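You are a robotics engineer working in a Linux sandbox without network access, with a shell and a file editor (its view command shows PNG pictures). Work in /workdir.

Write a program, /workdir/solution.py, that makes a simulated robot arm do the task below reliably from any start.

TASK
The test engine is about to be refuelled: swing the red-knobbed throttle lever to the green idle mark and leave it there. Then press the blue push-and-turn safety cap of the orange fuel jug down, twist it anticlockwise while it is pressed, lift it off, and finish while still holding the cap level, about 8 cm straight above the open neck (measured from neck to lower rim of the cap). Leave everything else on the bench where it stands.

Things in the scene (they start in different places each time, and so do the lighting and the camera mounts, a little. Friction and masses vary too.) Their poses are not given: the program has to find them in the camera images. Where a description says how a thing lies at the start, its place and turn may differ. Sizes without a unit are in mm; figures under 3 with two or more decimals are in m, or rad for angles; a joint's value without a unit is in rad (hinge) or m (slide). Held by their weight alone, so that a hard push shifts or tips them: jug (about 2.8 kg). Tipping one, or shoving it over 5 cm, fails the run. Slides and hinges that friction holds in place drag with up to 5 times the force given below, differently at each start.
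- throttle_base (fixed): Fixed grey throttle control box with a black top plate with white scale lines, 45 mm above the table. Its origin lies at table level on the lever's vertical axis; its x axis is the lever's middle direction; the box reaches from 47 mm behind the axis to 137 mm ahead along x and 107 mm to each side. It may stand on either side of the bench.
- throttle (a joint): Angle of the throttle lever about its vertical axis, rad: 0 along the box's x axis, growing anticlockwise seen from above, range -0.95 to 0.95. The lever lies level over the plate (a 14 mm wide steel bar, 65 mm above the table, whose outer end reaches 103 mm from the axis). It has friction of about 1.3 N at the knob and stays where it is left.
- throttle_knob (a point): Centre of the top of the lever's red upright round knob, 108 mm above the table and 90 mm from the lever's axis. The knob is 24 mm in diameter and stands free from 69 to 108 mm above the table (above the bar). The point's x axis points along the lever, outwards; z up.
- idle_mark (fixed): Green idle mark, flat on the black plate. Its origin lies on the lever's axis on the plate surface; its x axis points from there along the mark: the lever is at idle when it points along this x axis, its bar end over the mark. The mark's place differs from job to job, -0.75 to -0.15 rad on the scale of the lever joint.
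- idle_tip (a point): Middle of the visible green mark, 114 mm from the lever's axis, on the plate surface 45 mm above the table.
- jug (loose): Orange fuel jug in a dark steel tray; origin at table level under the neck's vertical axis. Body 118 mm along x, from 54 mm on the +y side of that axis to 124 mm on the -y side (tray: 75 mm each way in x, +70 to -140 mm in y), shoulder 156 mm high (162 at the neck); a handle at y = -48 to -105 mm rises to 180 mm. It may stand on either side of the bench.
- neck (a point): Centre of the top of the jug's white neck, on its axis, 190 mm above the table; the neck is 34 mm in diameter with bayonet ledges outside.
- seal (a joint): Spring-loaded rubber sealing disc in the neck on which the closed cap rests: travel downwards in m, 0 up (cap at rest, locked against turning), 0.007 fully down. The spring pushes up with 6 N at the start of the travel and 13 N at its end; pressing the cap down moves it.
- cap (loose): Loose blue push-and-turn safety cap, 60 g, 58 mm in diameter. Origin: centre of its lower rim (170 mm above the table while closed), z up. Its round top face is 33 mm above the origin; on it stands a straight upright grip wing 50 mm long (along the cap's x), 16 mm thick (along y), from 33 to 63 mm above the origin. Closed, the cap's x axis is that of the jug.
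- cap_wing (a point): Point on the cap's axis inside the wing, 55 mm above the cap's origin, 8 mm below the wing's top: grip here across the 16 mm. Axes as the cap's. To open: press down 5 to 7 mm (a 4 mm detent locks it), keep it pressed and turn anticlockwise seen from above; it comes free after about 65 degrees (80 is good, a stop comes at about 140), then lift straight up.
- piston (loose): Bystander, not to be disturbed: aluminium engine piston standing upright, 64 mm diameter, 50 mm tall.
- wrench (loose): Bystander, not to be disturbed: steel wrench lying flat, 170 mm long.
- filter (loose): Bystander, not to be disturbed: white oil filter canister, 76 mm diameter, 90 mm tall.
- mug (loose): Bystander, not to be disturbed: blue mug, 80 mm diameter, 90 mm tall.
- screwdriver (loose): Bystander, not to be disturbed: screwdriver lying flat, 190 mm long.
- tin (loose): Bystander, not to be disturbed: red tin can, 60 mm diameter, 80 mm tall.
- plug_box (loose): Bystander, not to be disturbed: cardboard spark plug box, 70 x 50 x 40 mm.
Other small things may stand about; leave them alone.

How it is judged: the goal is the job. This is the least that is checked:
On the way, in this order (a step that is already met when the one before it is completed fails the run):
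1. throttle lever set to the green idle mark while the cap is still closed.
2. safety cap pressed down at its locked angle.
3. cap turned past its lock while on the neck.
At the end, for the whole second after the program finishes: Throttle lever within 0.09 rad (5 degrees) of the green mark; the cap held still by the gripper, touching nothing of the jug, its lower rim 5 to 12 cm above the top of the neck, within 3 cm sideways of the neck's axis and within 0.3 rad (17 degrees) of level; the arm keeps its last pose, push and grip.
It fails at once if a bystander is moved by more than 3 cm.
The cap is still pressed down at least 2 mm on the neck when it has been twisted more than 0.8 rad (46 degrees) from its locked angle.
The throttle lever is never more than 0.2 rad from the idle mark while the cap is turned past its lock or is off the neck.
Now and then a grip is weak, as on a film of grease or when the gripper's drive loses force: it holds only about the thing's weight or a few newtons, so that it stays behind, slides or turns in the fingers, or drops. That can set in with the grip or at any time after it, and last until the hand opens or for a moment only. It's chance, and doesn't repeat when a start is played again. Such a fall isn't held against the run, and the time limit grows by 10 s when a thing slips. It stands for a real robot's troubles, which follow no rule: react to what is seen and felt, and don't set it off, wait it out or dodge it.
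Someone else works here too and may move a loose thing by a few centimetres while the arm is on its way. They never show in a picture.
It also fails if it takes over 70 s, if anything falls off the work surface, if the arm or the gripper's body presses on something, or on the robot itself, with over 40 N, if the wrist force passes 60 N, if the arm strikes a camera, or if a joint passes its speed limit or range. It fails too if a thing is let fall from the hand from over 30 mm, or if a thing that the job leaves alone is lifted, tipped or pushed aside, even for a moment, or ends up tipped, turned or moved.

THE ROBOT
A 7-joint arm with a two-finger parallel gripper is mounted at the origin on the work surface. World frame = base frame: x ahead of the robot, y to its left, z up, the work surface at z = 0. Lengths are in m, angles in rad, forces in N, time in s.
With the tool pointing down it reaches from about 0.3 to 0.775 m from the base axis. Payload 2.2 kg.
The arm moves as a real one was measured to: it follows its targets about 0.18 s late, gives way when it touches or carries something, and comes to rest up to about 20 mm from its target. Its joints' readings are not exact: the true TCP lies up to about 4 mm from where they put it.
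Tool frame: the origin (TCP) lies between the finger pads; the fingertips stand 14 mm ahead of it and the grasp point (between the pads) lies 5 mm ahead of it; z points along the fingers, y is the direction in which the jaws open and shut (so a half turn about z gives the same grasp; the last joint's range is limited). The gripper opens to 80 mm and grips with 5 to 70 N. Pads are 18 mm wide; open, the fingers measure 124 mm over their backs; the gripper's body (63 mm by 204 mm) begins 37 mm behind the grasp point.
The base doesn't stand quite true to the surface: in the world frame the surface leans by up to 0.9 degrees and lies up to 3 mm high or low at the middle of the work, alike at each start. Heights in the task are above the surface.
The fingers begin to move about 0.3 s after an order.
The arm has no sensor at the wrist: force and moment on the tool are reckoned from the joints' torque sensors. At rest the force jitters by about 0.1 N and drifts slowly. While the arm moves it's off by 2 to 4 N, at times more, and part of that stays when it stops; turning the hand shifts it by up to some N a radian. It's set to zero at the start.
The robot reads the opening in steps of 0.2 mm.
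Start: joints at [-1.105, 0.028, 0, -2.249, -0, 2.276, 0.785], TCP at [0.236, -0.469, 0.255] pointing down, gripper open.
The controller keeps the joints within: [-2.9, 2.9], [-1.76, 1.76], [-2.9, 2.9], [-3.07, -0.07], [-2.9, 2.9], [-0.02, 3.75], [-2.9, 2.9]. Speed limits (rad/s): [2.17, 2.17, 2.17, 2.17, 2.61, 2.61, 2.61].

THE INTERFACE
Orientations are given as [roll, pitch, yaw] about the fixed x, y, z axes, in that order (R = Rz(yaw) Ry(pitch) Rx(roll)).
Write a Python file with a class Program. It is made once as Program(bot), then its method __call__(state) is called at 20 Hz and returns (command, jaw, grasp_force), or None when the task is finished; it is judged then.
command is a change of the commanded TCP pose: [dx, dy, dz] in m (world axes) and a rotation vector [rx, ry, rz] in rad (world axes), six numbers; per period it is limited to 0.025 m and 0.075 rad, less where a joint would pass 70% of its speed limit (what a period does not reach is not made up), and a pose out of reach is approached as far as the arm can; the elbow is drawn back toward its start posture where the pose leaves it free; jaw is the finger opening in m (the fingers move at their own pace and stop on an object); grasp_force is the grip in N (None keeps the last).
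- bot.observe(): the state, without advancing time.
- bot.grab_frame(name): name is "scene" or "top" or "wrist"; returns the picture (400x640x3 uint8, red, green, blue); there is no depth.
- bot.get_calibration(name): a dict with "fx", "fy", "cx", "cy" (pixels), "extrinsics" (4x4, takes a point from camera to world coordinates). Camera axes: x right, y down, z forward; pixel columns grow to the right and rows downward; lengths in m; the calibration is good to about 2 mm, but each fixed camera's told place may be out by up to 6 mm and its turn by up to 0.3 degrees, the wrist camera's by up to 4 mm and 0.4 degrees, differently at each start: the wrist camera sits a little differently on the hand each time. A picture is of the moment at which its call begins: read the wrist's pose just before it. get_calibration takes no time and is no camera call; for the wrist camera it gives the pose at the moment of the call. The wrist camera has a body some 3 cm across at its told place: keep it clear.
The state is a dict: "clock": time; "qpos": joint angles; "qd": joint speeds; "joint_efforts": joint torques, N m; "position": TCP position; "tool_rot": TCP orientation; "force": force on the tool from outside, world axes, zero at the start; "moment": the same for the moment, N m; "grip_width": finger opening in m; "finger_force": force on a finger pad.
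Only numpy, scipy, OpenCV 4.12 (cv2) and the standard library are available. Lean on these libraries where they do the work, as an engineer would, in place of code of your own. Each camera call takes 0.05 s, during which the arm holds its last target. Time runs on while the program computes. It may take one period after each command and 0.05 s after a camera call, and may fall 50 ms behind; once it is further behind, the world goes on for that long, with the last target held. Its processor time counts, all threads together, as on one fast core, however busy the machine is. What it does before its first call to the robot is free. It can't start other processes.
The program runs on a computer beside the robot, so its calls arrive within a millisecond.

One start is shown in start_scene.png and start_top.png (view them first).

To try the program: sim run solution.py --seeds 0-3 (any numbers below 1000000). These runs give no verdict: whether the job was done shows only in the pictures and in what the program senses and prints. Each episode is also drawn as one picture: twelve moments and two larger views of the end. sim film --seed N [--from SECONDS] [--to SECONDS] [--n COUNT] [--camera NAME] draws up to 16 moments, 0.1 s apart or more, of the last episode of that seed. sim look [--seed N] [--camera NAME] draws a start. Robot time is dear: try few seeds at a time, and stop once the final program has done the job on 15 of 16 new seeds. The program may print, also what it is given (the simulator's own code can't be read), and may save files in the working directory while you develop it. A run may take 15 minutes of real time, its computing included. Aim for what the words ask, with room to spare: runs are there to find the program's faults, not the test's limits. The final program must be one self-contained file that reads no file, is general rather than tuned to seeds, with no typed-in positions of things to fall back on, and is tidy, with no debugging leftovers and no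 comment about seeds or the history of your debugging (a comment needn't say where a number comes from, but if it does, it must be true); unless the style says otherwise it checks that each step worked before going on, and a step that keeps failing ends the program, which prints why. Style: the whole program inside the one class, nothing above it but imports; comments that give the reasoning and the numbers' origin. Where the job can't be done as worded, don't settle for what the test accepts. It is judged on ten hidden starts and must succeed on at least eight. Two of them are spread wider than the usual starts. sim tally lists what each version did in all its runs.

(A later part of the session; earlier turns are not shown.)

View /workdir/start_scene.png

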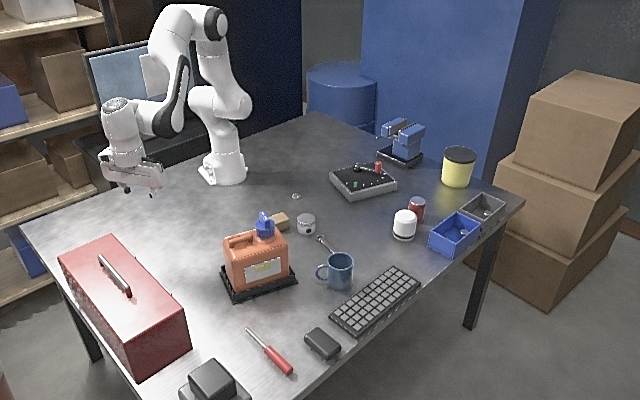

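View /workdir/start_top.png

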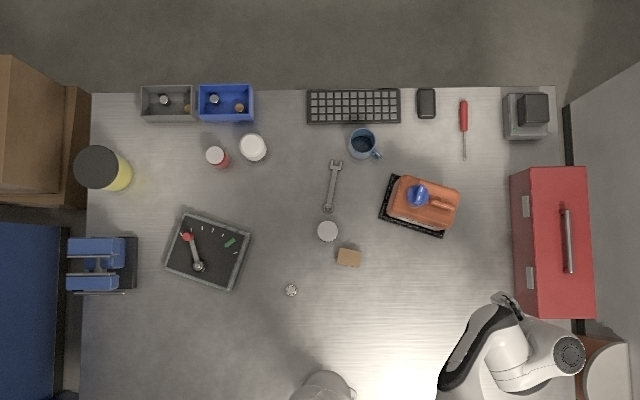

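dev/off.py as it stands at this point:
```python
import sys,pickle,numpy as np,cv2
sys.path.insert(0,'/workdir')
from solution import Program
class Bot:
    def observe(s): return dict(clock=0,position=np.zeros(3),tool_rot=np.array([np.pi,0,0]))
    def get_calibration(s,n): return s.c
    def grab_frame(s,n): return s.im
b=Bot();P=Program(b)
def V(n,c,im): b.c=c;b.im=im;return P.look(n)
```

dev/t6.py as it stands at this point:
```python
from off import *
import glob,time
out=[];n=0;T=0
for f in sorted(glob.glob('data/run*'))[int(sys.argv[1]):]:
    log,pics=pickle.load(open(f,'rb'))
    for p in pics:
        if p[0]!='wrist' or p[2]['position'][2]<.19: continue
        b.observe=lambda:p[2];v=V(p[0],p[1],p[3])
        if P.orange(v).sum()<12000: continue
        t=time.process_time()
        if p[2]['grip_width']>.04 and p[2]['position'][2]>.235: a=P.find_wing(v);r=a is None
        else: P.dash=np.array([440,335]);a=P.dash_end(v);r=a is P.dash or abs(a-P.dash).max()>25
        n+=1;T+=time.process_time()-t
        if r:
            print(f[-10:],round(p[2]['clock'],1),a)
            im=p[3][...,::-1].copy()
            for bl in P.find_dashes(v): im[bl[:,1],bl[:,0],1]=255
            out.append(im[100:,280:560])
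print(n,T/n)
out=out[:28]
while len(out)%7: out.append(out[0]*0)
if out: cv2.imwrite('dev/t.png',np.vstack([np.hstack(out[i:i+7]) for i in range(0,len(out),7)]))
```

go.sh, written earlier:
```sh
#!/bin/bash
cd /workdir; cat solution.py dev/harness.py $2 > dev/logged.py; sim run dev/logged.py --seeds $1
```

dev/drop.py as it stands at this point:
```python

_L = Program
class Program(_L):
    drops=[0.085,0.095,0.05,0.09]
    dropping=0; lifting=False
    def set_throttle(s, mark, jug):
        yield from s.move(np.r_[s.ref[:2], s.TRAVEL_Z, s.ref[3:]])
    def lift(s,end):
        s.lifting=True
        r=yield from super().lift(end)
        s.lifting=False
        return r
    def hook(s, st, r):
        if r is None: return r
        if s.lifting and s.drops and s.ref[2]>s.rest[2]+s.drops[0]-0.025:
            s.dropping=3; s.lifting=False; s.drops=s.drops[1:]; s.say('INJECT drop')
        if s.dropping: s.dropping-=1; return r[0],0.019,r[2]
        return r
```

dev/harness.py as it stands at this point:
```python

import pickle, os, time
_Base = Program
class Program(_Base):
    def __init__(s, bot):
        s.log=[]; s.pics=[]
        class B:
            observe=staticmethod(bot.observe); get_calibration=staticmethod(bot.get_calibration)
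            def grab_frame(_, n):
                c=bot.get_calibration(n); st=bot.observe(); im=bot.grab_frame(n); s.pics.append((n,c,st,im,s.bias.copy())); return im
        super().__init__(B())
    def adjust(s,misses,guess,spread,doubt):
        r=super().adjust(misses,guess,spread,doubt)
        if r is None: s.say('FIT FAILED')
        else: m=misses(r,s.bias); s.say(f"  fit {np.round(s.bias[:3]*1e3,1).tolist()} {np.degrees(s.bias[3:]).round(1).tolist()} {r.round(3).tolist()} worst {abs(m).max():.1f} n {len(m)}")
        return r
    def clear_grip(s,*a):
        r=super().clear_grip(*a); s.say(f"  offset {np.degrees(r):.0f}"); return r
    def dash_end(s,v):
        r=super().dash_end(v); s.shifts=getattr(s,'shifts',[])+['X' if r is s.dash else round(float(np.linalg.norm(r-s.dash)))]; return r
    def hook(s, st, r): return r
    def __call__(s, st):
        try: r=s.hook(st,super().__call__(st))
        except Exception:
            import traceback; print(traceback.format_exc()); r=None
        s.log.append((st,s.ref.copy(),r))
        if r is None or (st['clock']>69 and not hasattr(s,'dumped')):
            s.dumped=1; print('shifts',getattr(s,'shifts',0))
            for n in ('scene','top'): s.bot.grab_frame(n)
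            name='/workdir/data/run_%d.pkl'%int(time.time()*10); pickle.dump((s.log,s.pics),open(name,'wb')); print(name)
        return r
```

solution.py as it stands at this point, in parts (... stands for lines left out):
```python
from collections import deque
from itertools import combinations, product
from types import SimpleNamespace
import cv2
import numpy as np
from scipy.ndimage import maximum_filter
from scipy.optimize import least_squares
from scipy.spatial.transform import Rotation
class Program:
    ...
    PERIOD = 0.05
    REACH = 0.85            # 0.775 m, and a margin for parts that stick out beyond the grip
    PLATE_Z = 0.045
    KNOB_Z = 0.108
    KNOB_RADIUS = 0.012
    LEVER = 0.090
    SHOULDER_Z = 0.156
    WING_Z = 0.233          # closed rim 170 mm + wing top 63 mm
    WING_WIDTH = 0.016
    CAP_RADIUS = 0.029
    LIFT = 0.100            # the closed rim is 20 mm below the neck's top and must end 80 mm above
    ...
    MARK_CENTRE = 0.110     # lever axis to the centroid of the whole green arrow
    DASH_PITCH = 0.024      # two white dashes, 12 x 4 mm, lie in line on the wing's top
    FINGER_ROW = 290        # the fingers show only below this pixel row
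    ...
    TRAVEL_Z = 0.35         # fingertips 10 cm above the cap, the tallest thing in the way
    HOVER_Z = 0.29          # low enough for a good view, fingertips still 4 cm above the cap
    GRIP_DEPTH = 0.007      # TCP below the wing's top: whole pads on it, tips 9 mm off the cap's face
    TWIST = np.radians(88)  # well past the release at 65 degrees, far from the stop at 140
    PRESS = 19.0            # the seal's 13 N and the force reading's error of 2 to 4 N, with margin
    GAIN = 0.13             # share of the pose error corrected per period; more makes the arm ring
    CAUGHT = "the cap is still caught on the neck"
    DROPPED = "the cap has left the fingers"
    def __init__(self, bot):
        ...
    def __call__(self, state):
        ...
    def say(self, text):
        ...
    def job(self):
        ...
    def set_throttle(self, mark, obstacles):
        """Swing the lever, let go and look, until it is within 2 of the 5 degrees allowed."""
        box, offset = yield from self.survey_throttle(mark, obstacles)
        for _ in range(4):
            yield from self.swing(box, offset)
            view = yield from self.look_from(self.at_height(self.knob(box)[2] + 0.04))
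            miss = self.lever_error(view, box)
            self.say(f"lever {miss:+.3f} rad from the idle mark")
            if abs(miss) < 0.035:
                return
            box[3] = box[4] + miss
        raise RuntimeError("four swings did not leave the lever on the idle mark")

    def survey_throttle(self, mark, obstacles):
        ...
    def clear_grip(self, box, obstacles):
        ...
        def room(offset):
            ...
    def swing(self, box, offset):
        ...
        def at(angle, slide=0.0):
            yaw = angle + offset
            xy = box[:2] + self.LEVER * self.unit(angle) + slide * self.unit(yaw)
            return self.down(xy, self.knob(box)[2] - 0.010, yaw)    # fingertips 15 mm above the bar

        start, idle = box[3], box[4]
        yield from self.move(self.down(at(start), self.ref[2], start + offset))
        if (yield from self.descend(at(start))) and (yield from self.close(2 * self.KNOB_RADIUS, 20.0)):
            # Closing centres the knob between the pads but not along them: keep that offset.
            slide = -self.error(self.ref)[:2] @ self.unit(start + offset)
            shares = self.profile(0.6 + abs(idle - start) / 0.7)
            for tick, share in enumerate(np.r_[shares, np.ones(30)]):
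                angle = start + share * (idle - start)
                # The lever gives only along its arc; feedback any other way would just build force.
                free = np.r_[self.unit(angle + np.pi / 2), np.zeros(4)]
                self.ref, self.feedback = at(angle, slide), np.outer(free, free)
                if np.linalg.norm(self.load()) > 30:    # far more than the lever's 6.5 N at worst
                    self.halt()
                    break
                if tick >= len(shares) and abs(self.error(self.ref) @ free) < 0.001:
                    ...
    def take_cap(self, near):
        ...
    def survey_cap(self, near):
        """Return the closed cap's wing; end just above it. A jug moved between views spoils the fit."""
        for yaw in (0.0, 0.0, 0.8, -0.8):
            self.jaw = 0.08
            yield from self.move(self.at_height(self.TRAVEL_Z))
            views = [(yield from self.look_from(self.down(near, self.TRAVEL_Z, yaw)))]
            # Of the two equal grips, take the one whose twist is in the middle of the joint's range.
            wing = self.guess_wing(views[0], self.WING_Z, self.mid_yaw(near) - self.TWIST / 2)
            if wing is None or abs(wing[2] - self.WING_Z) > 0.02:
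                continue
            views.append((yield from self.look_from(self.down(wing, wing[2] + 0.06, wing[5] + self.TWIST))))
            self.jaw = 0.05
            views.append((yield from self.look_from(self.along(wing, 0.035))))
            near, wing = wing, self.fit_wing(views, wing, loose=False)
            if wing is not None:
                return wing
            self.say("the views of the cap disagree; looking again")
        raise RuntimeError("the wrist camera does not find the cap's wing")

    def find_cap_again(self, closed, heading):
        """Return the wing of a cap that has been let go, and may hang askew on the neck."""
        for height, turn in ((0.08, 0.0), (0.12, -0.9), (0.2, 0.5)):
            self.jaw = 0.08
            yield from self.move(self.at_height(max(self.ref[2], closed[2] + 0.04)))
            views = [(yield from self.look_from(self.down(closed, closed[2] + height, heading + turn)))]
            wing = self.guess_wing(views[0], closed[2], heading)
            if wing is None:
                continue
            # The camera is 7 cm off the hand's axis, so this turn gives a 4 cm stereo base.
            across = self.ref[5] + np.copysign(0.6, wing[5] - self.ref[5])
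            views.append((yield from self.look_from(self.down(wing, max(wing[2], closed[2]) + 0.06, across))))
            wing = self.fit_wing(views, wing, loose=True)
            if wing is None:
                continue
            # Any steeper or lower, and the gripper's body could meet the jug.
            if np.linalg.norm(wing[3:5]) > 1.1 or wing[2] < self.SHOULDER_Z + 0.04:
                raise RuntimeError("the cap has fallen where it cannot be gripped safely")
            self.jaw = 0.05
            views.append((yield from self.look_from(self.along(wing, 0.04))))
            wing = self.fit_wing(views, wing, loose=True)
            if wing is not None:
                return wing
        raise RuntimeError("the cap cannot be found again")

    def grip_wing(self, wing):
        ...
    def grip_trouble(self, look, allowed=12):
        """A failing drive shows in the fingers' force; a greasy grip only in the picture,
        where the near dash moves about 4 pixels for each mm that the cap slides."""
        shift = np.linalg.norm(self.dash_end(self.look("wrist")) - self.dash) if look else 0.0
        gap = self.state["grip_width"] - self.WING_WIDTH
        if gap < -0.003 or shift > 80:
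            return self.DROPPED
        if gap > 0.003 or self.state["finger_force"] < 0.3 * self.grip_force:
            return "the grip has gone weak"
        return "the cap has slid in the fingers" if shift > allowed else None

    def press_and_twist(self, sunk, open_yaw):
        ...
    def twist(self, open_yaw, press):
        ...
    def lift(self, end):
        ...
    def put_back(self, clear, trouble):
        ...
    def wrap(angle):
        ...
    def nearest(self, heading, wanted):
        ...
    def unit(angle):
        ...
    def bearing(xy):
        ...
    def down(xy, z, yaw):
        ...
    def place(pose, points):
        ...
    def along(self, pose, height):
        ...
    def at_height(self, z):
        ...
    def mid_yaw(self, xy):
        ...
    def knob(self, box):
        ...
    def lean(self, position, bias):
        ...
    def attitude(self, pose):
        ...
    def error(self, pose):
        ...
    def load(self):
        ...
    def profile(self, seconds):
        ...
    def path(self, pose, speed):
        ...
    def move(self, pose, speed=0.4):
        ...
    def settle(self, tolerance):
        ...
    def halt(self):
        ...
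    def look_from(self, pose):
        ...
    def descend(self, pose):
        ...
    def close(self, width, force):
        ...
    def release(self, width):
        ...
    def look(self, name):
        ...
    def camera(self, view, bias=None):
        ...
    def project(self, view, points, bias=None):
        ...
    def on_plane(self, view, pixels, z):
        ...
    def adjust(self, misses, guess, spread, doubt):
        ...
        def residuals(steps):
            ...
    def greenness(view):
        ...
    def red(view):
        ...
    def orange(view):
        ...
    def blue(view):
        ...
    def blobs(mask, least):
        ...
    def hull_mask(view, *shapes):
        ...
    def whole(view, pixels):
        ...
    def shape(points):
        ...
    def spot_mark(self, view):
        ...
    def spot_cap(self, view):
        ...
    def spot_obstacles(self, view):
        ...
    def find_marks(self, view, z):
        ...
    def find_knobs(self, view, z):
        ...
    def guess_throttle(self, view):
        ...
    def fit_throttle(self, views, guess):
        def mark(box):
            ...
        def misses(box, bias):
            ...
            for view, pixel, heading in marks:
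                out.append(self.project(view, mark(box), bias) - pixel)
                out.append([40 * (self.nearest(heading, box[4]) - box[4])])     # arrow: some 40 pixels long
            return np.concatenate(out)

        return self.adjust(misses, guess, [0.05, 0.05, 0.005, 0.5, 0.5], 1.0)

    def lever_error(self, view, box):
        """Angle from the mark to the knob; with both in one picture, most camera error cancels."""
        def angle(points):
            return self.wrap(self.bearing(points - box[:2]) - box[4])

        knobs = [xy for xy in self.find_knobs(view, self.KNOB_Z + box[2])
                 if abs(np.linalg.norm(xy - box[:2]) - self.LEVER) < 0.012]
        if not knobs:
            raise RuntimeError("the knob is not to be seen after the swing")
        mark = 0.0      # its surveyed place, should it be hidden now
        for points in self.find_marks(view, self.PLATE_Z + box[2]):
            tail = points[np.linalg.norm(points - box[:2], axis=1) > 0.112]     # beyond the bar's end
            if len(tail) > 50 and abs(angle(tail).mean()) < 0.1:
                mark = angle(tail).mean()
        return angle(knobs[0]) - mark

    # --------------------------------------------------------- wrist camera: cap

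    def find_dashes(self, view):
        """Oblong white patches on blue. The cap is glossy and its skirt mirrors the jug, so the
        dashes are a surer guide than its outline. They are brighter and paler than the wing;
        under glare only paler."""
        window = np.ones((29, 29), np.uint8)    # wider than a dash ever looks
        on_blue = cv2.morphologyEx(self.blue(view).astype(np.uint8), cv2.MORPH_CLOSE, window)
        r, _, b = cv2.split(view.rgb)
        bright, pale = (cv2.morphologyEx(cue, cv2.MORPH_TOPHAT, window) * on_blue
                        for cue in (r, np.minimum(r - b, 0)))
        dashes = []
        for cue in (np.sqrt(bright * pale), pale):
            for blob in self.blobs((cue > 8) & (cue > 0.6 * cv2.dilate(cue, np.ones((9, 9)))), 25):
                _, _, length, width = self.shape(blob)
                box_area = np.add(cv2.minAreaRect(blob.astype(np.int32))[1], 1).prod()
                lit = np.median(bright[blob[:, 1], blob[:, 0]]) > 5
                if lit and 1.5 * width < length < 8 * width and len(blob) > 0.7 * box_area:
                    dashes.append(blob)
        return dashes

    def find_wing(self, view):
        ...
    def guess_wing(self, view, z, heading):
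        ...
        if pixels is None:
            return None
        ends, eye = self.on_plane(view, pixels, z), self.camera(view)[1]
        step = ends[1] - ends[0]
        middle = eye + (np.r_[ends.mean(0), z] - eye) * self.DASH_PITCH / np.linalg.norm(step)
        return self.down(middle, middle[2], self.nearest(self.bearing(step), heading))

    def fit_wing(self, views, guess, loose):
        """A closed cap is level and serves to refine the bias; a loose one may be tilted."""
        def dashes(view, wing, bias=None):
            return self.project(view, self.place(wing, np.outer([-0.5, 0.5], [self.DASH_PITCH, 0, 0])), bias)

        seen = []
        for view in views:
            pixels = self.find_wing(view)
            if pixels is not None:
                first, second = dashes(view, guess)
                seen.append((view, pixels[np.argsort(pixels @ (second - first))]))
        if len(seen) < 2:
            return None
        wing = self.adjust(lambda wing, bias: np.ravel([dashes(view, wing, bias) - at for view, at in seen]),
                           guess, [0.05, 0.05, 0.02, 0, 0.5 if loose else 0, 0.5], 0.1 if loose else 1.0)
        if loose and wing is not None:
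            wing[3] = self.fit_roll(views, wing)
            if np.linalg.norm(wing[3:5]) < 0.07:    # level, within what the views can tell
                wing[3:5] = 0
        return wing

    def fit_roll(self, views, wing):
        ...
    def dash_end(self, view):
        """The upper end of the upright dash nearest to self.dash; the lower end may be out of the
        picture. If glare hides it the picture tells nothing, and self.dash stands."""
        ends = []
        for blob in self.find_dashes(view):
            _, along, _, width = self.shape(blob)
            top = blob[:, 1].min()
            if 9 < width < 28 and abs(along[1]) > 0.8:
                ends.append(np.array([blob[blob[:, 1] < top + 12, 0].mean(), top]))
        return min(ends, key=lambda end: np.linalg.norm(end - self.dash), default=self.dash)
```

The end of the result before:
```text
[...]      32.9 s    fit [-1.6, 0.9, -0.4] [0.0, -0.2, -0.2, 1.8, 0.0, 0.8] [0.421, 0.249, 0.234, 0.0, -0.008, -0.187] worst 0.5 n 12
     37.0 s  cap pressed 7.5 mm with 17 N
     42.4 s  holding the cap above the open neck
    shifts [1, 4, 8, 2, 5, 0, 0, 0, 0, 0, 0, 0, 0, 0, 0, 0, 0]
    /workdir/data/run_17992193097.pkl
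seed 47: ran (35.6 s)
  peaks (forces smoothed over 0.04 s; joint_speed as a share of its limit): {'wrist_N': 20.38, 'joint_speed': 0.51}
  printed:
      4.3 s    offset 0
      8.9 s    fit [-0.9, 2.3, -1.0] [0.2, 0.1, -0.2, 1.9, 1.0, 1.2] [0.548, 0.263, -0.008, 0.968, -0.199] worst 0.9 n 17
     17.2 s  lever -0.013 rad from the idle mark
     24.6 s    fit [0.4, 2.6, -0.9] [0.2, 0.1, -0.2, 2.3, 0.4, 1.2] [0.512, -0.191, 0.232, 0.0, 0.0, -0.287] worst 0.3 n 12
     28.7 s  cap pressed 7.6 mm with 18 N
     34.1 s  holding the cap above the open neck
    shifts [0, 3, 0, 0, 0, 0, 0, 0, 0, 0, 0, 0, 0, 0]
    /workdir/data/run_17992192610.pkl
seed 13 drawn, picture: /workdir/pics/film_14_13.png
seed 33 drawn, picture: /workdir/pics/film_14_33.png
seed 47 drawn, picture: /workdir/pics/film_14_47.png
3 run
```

```bash
cd /workdir; cat > dev/t8.py <<'E'
from off import *
import glob
np.set_printoptions(precision=1,suppress=True,linewidth=200)
out=[]
for f,box in (('192505',[0.411, -0.2, -0.003, 0.432, -0.684]),('193097',[0.451, -0.163, -0.001, 0.097, -1.081]),('192610',[0.548, 0.263, -0.008, 0.968, -0.199])):
    log,pics=pickle.load(open(f'data/run_17992{f}.pkl','rb'));box=np.array(box)
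    for p in pics[4:6]:
        b.observe=lambda:p[2];v=V(p[0],p[1],p[3]);P.bias=pics[5][4]
        k=P.find_knobs(v,.108+box[2])[0];ms=P.find_marks(v,.045+box[2])
        print(f,'knob',1000*(P.bearing(k-box[:2])-box[3 if p is pics[4] else 4]).round(3),np.linalg.norm(k-box[:2]).round(4),'mark',[1000*(P.bearing(m.mean(0)-box[:2])-box[4]).round(3) for m in ms])
    u=P.unit(box[4]);w=P.unit(box[4]-np.pi/2)
    g=np.mgrid[0:500,0:200]*.0003
    for z in (.045,.069,.108):
        pts=box[:2]+(.14-g[0])[...,None]*u+(g[1]-.03)[...,None]*w
        px=P.project(v,np.dstack([pts,np.full((500,200),z+box[2])])).astype('f4')
        im=cv2.remap(p[3],px,None,cv2.INTER_LINEAR)[...,::-1].copy();im[::4,100]=(0,255,255);out.append(im)
    t=p[2]['clock']
    print([(round(st['clock'],1),round(float((st['position'][:2]-ref[:2])@-w*1000),1),round(st['grip_width']*1000)) for st,ref,r in log[::2] if t-3<st['clock']<t-.8])
cv2.imwrite('dev/t.png',np.hstack(out))
E
python3 dev/t8.py
```

View /workdir/dev/t.png

View /workdir/pics/film_14_33.png

```text
192505 knob -1.0 0.0904 mark []
192505 knob 2.0 0.0893 mark [np.float64(31.0)]
[(12.2, 11.8, 24), (12.2, 9.9, 24), (12.3, 7.8, 24), (12.4, 5.4, 24), (12.6, 3.7, 24), (12.7, 2.8, 24), (12.8, 2.2, 24), (12.8, 2.0, 24), (12.9, 1.7, 24), (13.1, 1.5, 24), (13.2, 1.4, 24), (13.2, 1.3, 24), (13.3, 1.1, 24), (13.4, 1.0, 24), (13.6, 0.9, 24), (13.7, 0.9, 24), (13.8, 0.8, 24), (13.8, 0.2, 26), (13.9, -4.1, 35), (14.1, -8.7, 44), (14.2, -11.7, 54), (14.2, -12.4, 59)]
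193097 knob -2.0 0.0899 mark []
193097 knob 4.0 0.0888 mark [np.float64(33.0)]
[(12.9, 5.8, 24), (13.1, 4.3, 24), (13.2, 3.5, 24), (13.2, 3.0, 24), (13.3, 2.6, 24), (13.4, 2.3, 24), (13.6, 2.0, 24), (13.7, 1.8, 24), (13.8, 1.6, 24), (13.8, 1.4, 24), (13.9, 1.3, 24), (14.1, 1.1, 24), (14.2, 1.0, 24), (14.2, 1.0, 24), (14.3, 0.9, 24), (14.4, 0.9, 24), (14.6, 0.9, 24), (14.7, -1.9, 30), (14.8, -6.4, 39), (14.8, -10.9, 49), (14.9, -13.4, 58)]
192610 knob 7.0 0.0902 mark []
192610 knob 24.0 0.0895 mark [np.float64(36.0)]
[(14.3, 4.0, 24), (14.4, 3.3, 24), (14.6, 2.9, 24), (14.7, 2.5, 24), (14.8, 2.2, 24), (14.8, 2.0, 24), (14.9, 1.7, 24), (15.1, 1.6, 24), (15.2, 1.5, 24), (15.2, 1.4, 24), (15.3, 1.3, 24), (15.4, 1.2, 24), (15.6, 1.1, 24), (15.7, 1.0, 24), (15.8, 1.0, 24), (15.8, 1.0, 24), (15.9, 0.9, 24), (16.1, -1.8, 30), (16.1, -6.3, 39), (16.2, -9.5, 49), (16.4, -10.5, 58)]
```

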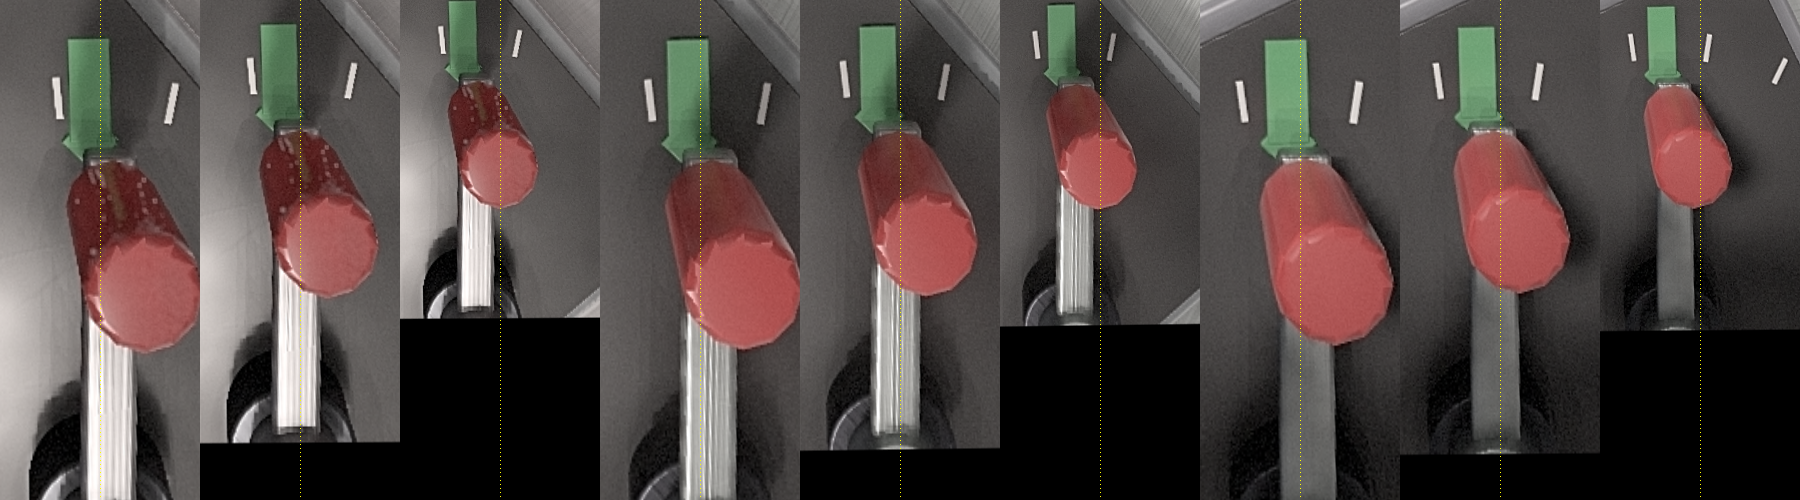

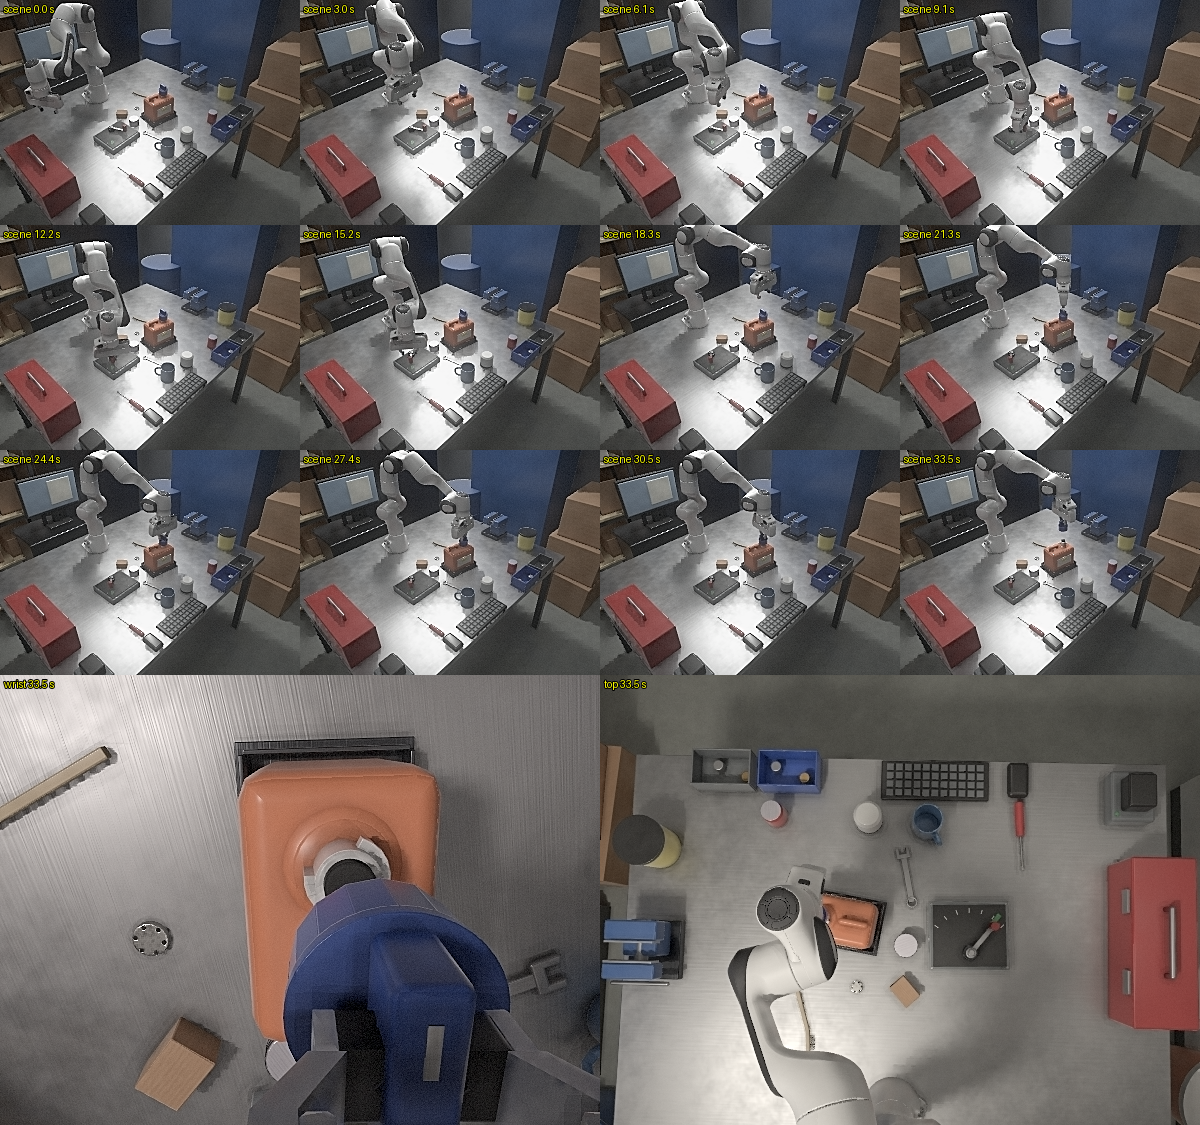

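```bash
cd /workdir; python3 - <<'E'
s=open('solution.py').read()
def rep(a,b,n=1):
    global s
    assert a in s,a
    s=s.replace(a,b)
def between(a,b,new):
    global s
    i=s.index(a);j=s.index(b,i);s=s[:i]+new+s[j:]
rep('''            miss = self.lever_error(view, box)
''','''            # With knob and mark in one picture, most of the camera's error cancels.
            box[3:] = self.lever_heading(view, box), self.idle_heading(view, box)
            miss = box[3] - box[4]
''')
rep("            box[3] = box[4] + miss\n","")
rep('''                angle = start + share * (idle - start)
''','''                if tick == len(shares):     # the hand lags, so there is still time to aim from close up
                    idle = self.idle_heading(self.look("wrist"), box)
                angle = start + share * (idle - start)
''')
rep("if tick >= len(shares) and abs","if tick > len(shares) + 4 and abs")
between("    def lever_error","    # --------------------------------------------------------- wrist camera: cap",'''    def lever_heading(self, view, box):
        for xy in self.find_knobs(view, self.KNOB_Z + box[2]):
            if abs(np.linalg.norm(xy - box[:2]) - self.LEVER) < 0.012:
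                return box[4] + self.wrap(self.bearing(xy - box[:2]) - box[4])
        raise RuntimeError("the knob is not to be seen after the swing")

    def idle_heading(self, view, box):
        """From the arrow's tail, which the bar never covers; the known heading if that is hidden."""
        for points in self.find_marks(view, self.PLATE_Z + box[2]):
            tail = points[np.linalg.norm(points - box[:2], axis=1) > 0.112]
            if len(tail) > 50:
                change = self.wrap(self.bearing(tail.mean(0) - box[:2]) - box[4])
                if abs(change) < 0.1:
                    return box[4] + change
        return box[4]

''')
open('solution.py','w').write(s)
E
sed -i 's/    def dash_end(s,v):/    def idle_heading(s,v,b):\n        r=super().idle_heading(v,b); s.say(f"  idle change {r-b[4]:.4f}"); return r\n&/' dev/harness.py
cat > dev/off90.py <<'E'

_L = Program
class Program(_L):
    def clear_grip(s,box,o):
        return np.radians(90 if box[1]<0 else -60)
E
cat > dev/drop2.py <<'E'

_L = Program
class Program(_L):
    drops=[0.085,0.095]
    dropping=0; lifting=False
    def clear_grip(s,box,o):
        return np.radians(90 if box[1]<0 else -60)
    def lift(s,end):
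        s.lifting=True
        r=yield from super().lift(end)
        s.lifting=False
        return r
    def hook(s, st, r):
        if r is None: return r
        if s.lifting and s.drops and s.ref[2]>end_z(s)+s.drops[0]-0.025:
            s.dropping=3; s.lifting=False; s.drops=s.drops[1:]; s.say('INJECT drop')
        if s.dropping: s.dropping-=1; return r[0],0.019,r[2]
        return r
def end_z(s): return 0.226
E
dev/go.sh 3,4,19 dev/drop2.py | cut -c1-220
```

```text
seed 3: ran (55.95 s, 0.1 s of it while the program computed)
  peaks (forces smoothed over 0.04 s; joint_speed as a share of its limit): {'wrist_N': 22.75, 'joint_speed': 0.51}
  printed:
      7.2 s    fit [-0.8, 0.2, 0.5] [-0.2, 0.3, -0.0, 2.0, 0.8, 0.9] [0.462, -0.312, 0.002, 0.432, -0.757] worst 0.8 n 14
     12.3 s    idle change 0.0000
     15.4 s    idle change 0.0164
     15.4 s  lever -0.000 rad from the idle mark
     24.1 s    fit [-0.6, 0.4, 0.5] [-0.2, 0.3, -0.1, 1.6, -0.3, 0.9] [0.403, 0.348, 0.233, 0.0, 0.0, 0.042] worst 0.1 n 12
     30.0 s  cap pressed 7.5 mm with 17 N
     34.8 s  INJECT drop
     35.4 s  the cap has left the fingers
     38.8 s    fit [-0.9, 0.4, 0.5] [-0.2, 0.2, -0.1, 1.7, -0.3, 0.9] [0.42, 0.356, 0.231, 0.0, 0.127, 1.583] worst 0.4 n 8
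     39.7 s    fit [-1.0, 0.4, 0.7] [-0.2, 0.3, -0.0, 1.4, -0.4, 0.9] [0.42, 0.356, 0.232, 0.24, 0.108, 1.585] worst 1.3 n 12
     44.0 s  INJECT drop
     44.6 s  the cap has left the fingers
     48.1 s    fit [-1.0, 0.4, 0.7] [-0.2, 0.2, -0.0, 1.4, -0.4, 0.9] [0.405, 0.339, 0.233, 0.0, -0.122, 1.596] worst 0.1 n 8
     48.9 s    fit [-1.0, 0.3, 0.6] [-0.2, 0.2, -0.0, 1.7, -0.3, 0.8] [0.405, 0.339, 0.232, 0.0, -0.122, 1.595] worst 1.5 n 12
     54.5 s  holding the cap above the open neck
    shifts [1, 5, 0, 0, 0, 0, 0, 0, 0, 0, 0, 45, 4, 5, 0, 0, 0, 0, 0, 0, 0, 20, 'X', 5, 2, 0, 0, 0, 0, 0, 0, 0, 0, 0, 0]
    /workdir/data/run_17992197337.pkl
seed 4: ran (54.78 s, 0.23 s of it while the program computed)
  peaks (forces smoothed over 0.04 s; joint_speed as a share of its limit): {'wrist_N': 20.74, 'joint_speed': 0.7}
  printed:
      8.4 s    fit [0.4, 1.1, -1.1] [-0.0, -0.1, -0.2, 1.6, 0.6, 0.8] [0.472, 0.217, -0.006, 0.585, -0.75] worst 0.6 n 17
     13.9 s    idle change 0.0308
     15.8 s    idle change 0.0317
     15.8 s  lever +0.007 rad from the idle mark
     23.4 s    fit [0.3, 1.4, -1.0] [-0.0, -0.1, -0.2, 1.8, -0.1, 0.8] [0.544, -0.189, 0.231, 0.0, 0.0, -0.307] worst 0.3 n 12
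     27.4 s  cap pressed 7.5 mm with 17 N
     32.2 s  INJECT drop
     32.8 s  the cap has left the fingers
     36.2 s    fit [0.3, 1.4, -1.0] [-0.0, -0.1, -0.2, 1.8, -0.1, 0.8] [0.545, -0.15, 0.223, 0.0, 0.598, 1.015] worst 0.1 n 8
     37.6 s  FIT FAILED
     40.9 s    fit [0.4, 1.4, -1.0] [-0.0, -0.1, -0.2, 1.8, -0.0, 0.8] [0.545, -0.15, 0.223, 0.0, 0.601, 1.016] worst 0.3 n 8
     42.2 s    fit [-0.5, 0.8, -1.2] [-0.0, -0.1, -0.2, 2.1, -0.3, 0.8] [0.546, -0.148, 0.225, -0.3, 0.576, 1.007] worst 2.5 n 12
     46.6 s  INJECT drop
     47.2 s  the cap has left the fingers
     53.1 s  giving up: the cap cannot be found again
    shifts [1, 2, 0, 1, 1, 1, 1, 1, 1, 1, 1, 40, 4, 7, 0, 0, 0, 0, 1, 1, 1, 0, 18, 'X']
    /workdir/data/run_17992197284.pkl
seed 19: ran (55.93 s, 0.07 s of it while the program computed)
  peaks (forces smoothed over 0.04 s; joint_speed as a share of its limit): {'wrist_N': 21.27, 'joint_speed': 0.72}
  printed:
      7.3 s    fit [1.8, -0.7, 0.2] [-0.4, 0.1, -0.1, 1.7, 0.8, 0.6] [0.4, -0.33, 0.002, 0.603, -0.505] worst 0.9 n 17
     12.3 s    idle change 0.0000
     14.9 s    idle change 0.0119
     14.9 s  lever +0.004 rad from the idle mark
     23.0 s    fit [1.8, -1.4, -0.0] [-0.3, 0.1, -0.1, 1.7, -0.2, 0.5] [0.46, 0.285, 0.231, 0.0, 0.0, -0.333] worst 0.3 n 12
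     28.8 s  cap pressed 7.5 mm with 17 N
     33.7 s  INJECT drop
     34.3 s  the cap has left the fingers
     37.7 s    fit [1.8, -1.4, -0.0] [-0.3, 0.1, -0.1, 1.7, -0.2, 0.5] [0.461, 0.286, 0.23, 0.0, 0.003, 1.167] worst 0.2 n 8
     38.5 s    fit [1.9, -1.4, 0.0] [-0.3, 0.1, -0.1, 1.8, -0.1, 0.5] [0.46, 0.286, 0.231, 0.0, -0.001, 1.168] worst 0.6 n 12
     42.4 s  INJECT drop
     43.0 s  the cap has left the fingers
     46.4 s    fit [2.2, -1.4, 0.0] [-0.3, 0.1, -0.1, 1.8, -0.1, 0.6] [0.427, 0.296, 0.221, 0.0, -0.1, 1.116] worst 0.6 n 8
     47.6 s    fit [2.8, -1.6, -0.1] [-0.3, 0.1, -0.1, 1.8, -0.3, 0.5] [0.428, 0.296, 0.22, -0.57, -0.106, 1.109] worst 1.2 n 12
     54.5 s  holding the cap above the open neck
    shifts [0, 3, 1, 1, 1, 1, 1, 1, 1, 1, 1, 'X', 4, 3, 0, 0, 0, 0, 0, 0, 0, 14, 11, 13, 1, 1, 1, 1, 0, 1, 0, 0, 'X', 'X', 'X', 'X']
    /workdir/data/run_17992197824.pkl
seed 3 drawn, picture: /workdir/pics/film_17_3.png
seed 4 drawn, picture: /workdir/pics/film_17_4.png
seed 19 drawn, picture: /workdir/pics/film_17_19.png
3 run
```

```bash
cd /workdir; python3 - <<'E'
import sys;sys.path.insert(0,'dev')
from off import *
ims=[]
log,pics=pickle.load(open('data/run_17992197284.pkl','rb'))
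ims+=[p[3][...,::-1] for p in pics[-6:]]
log,pics=pickle.load(open('data/run_17992197824.pkl','rb'))
ims+=[p[3][...,::-1] for p in (pics[-8],pics[-3],pics[-2])]
cv2.imwrite('/workdir/dev/t.png',np.vstack([np.hstack(ims[i:i+3]) for i in range(0,len(ims),3)]))
p=pics[-3];v=V(p[0],p[1],p[3]);print([P.shape(x) for x in P.find_dashes(v)]);print(v.rgb[365,400:480:4].round())
E
```

View /workdir/dev/t.png

```text
[(array([432.61165049, 349.36893204]), array([-0.99895034,  0.04580638]), np.float64(12.779458544780672), np.float64(8.21958089679202)), (array([437.28387097, 395.98709677]), array([-0.99988044, -0.01546335]), np.float64(22.238750657552686), np.float64(6.942834158304933)), (array([459.29545455, 330.56818182]), array([-0.09857837,  0.99512929]), np.float64(12.78899185756291), np.float64(3.418306047042686))]
[[ 53.  62.  99.]
 [ 79.  86. 118.]
 [ 91.  95. 123.]
 [ 94.  97. 122.]
 [100. 103. 126.]
 [105. 107. 128.]
 [119. 117. 122.]
 [165. 161. 160.]
 [162. 158. 158.]
 [150. 147. 149.]
 [132. 131. 145.]
 [132. 132. 147.]
 [131. 132. 148.]
 [131. 132. 149.]
 [ 84.  89. 116.]
 [ 60.  66.  96.]
 [103. 103. 110.]
 [110. 107. 108.]
 [107. 104. 105.]
 [100.  97.  98.]]
```

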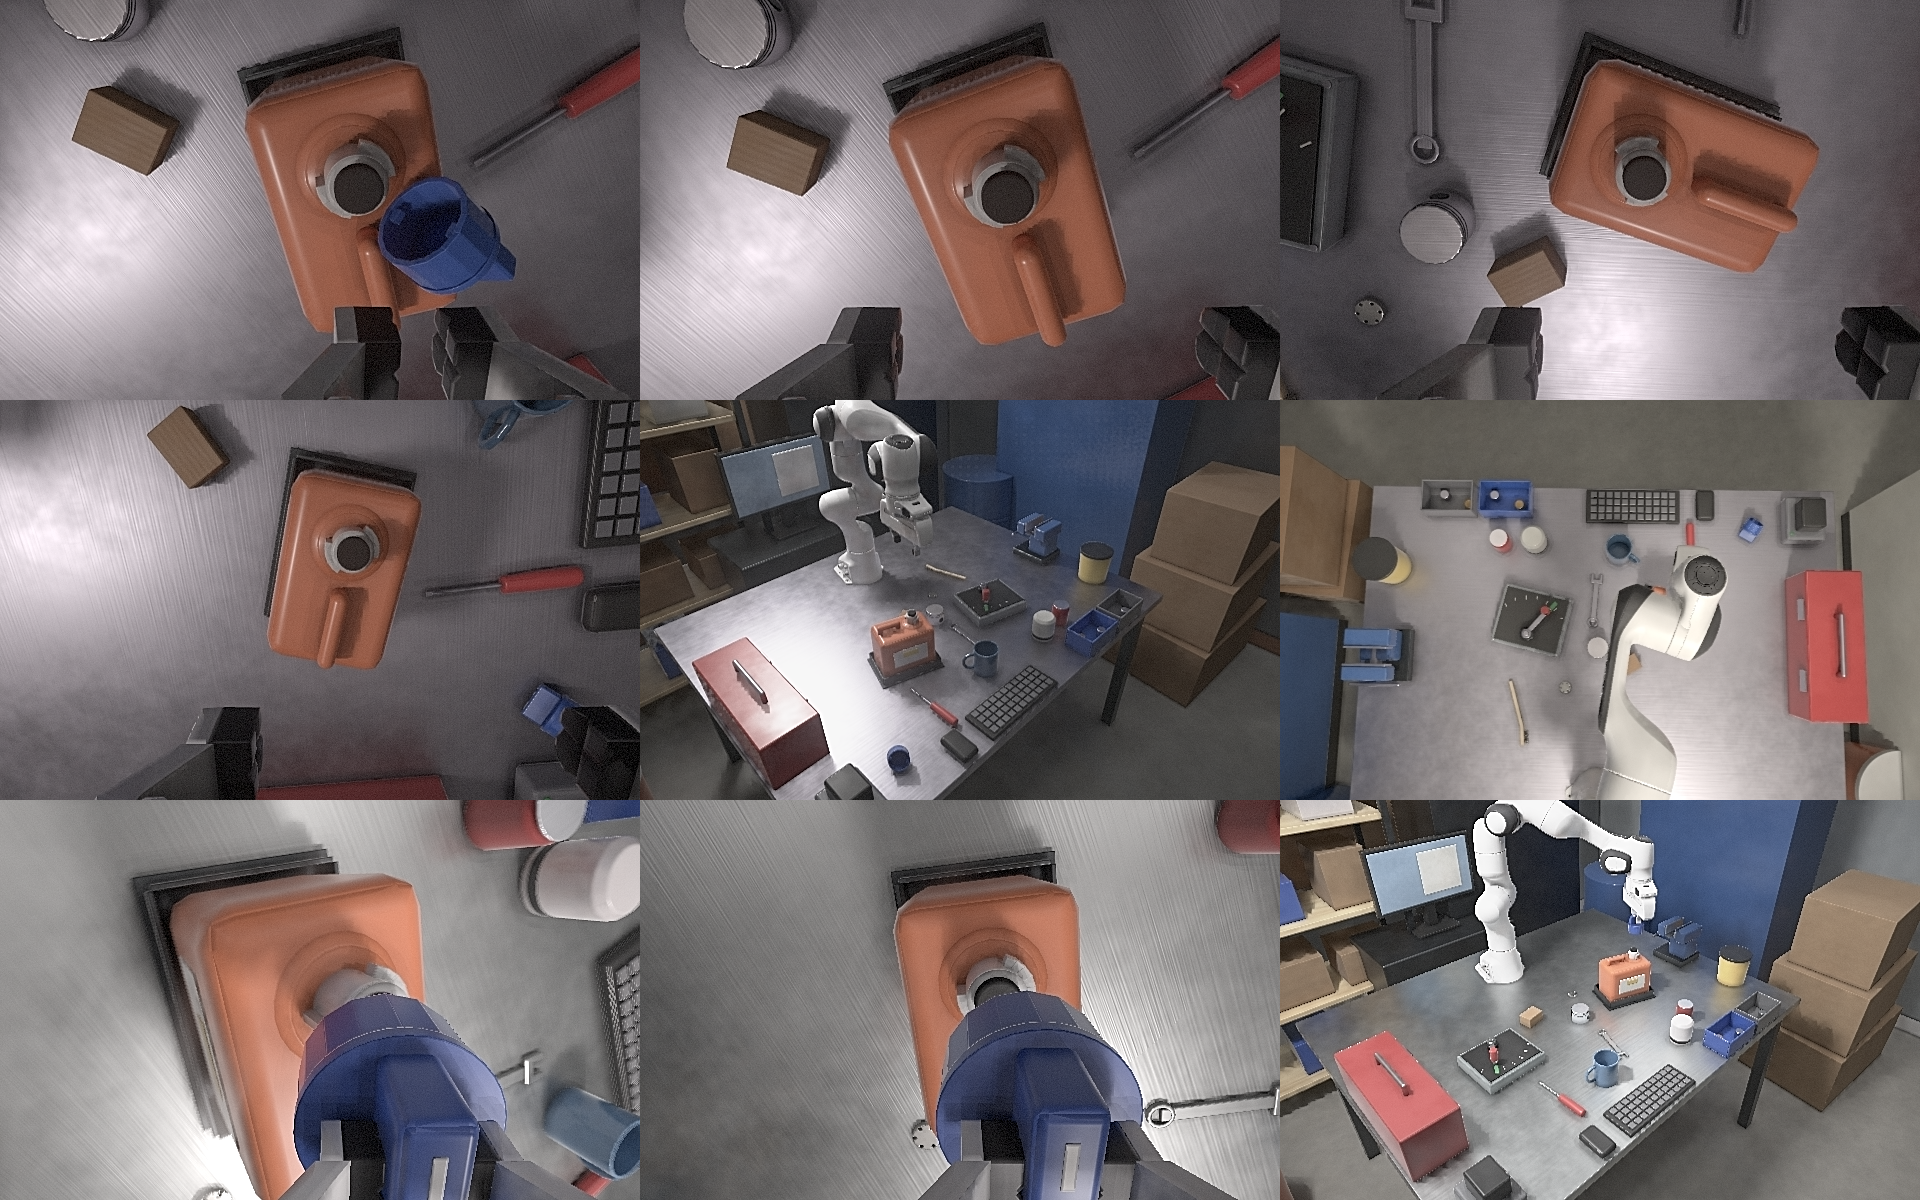

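```bash
cd /workdir; python3 - <<'E'
s=open('solution.py').read()
def rep(a,b,n=1):
    global s
    assert a in s,a
    s=s.replace(a,b)
rep('''        window = np.ones((29, 29), np.uint8)    # wider than a dash ever looks
        on_blue = cv2.morphologyEx(self.blue(view).astype(np.uint8), cv2.MORPH_CLOSE, window)
''','''        # From closest, the wing's top looks about 60 pixels wide and a dash about 20.
        on_blue = cv2.morphologyEx(self.blue(view).astype(np.uint8), cv2.MORPH_CLOSE, np.ones((61, 61)))
''')
rep("cv2.MORPH_TOPHAT, window)","cv2.MORPH_TOPHAT, np.ones((29, 29)))")
rep('''        if gap < -0.003 or shift > 80:
            return self.DROPPED
        if gap > 0.003 or self.state["finger_force"] < 0.3 * self.grip_force:
''','''        weak = gap > 0.003 or self.state["finger_force"] < 0.3 * self.grip_force
        if gap < -0.003 or (weak and shift > 80):
            return self.DROPPED
        if weak:
''')
rep('''            _, along, _, width = self.shape(blob)
            top = blob[:, 1].min()
            if 9 < width < 28 and abs(along[1]) > 0.8:''','''            centre, along, _, width = self.shape(blob)
            top = blob[:, 1].min()
            if 9 < width < 28 and abs(along[1]) > 0.8 and abs(centre[0] - self.dash[0]) < 50:''')
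rep('''"""The upper end of the upright dash nearest to self.dash; the lower end may be out of the
        picture. If glare hides it the picture tells nothing, and self.dash stands."""''','''"""The upper end of the nearest upright dash between the fingers; the lower end may be out
        of the picture. If glare hides it the picture tells nothing, and self.dash stands."""''')
rep("def fit_wing(self, views, guess, loose):","def fit_wing(self, views, guess, loose, doubt):")
rep("0.5], 0.1 if loose else 1.0)","0.5], doubt)")
rep('''"""A closed cap is level and serves to refine the bias; a loose one may be tilted."""''','''"""A closed cap is level; a loose one may be tilted."""''')
rep("loose=False)","loose=False, doubt=1.0)")
rep('''            wing = self.fit_wing(views, wing, loose=True)
            if wing is None:''','''            wing = self.fit_wing(views, wing, loose=True, doubt=0.1)
            if wing is None:''')
rep('''            wing = self.fit_wing(views, wing, loose=True)
''','''            # Tilting the hand changes the joints' errors, so the bias gets more freedom again.
            wing = self.fit_wing(views, wing, loose=True, doubt=0.4)
''')
open('solution.py','w').write(s)
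E
python3 dev/t6.py 1
python3 - <<'E'
import sys;sys.path.insert(0,'/workdir/dev')
from off import *
np.set_printoptions(precision=3,suppress=True,linewidth=200)
log,pics=pickle.load(open('/workdir/data/run_17992197284.pkl','rb'))
ps=[p for p in pics if 33.5<p[2]['clock']<37.7];vs=[]
for p in ps: b.observe=lambda:p[2];vs.append(V(p[0],p[1],p[3]))
P.bias=ps[0][4];w=P.fit_wing(vs[:2],P.guess_wing(vs[0],.231,1),True,.1);print(len(vs),w,P.fit_wing(vs,w,True,.4),P.bias)
E
```

```text
182341.pkl 48.2 [412.90816327 333.        ]
184435.pkl 19.5 [398.41129032 327.        ]
184435.pkl 28.8 [435.57142857 307.        ]
184435.pkl 29.1 [440 335]
185114.pkl 18.4 [400.23809524 324.        ]
185114.pkl 32.2 [440 335]
192505.pkl 4.1 None
192505.pkl 6.0 None
197284.pkl 32.6 [399. 324.]
197284.pkl 47.2 [440 335]
197284.pkl 49.5 None
197284.pkl 51.0 None
197284.pkl 53.1 None
197337.pkl 35.2 [397.91803279 323.        ]
197337.pkl 44.4 [434.36842105 307.        ]
197337.pkl 44.6 [440 335]
197824.pkl 34.1 [440 335]
336 0.03163225642559523
3 [ 0.545 -0.15   0.223 -0.3    0.598  1.015] [ 0.546 -0.151  0.229 -0.36   0.588  0.98 ] [-0.     0.005 -0.002 -0.002 -0.001 -0.002  0.044 -0.031  0.009]
```

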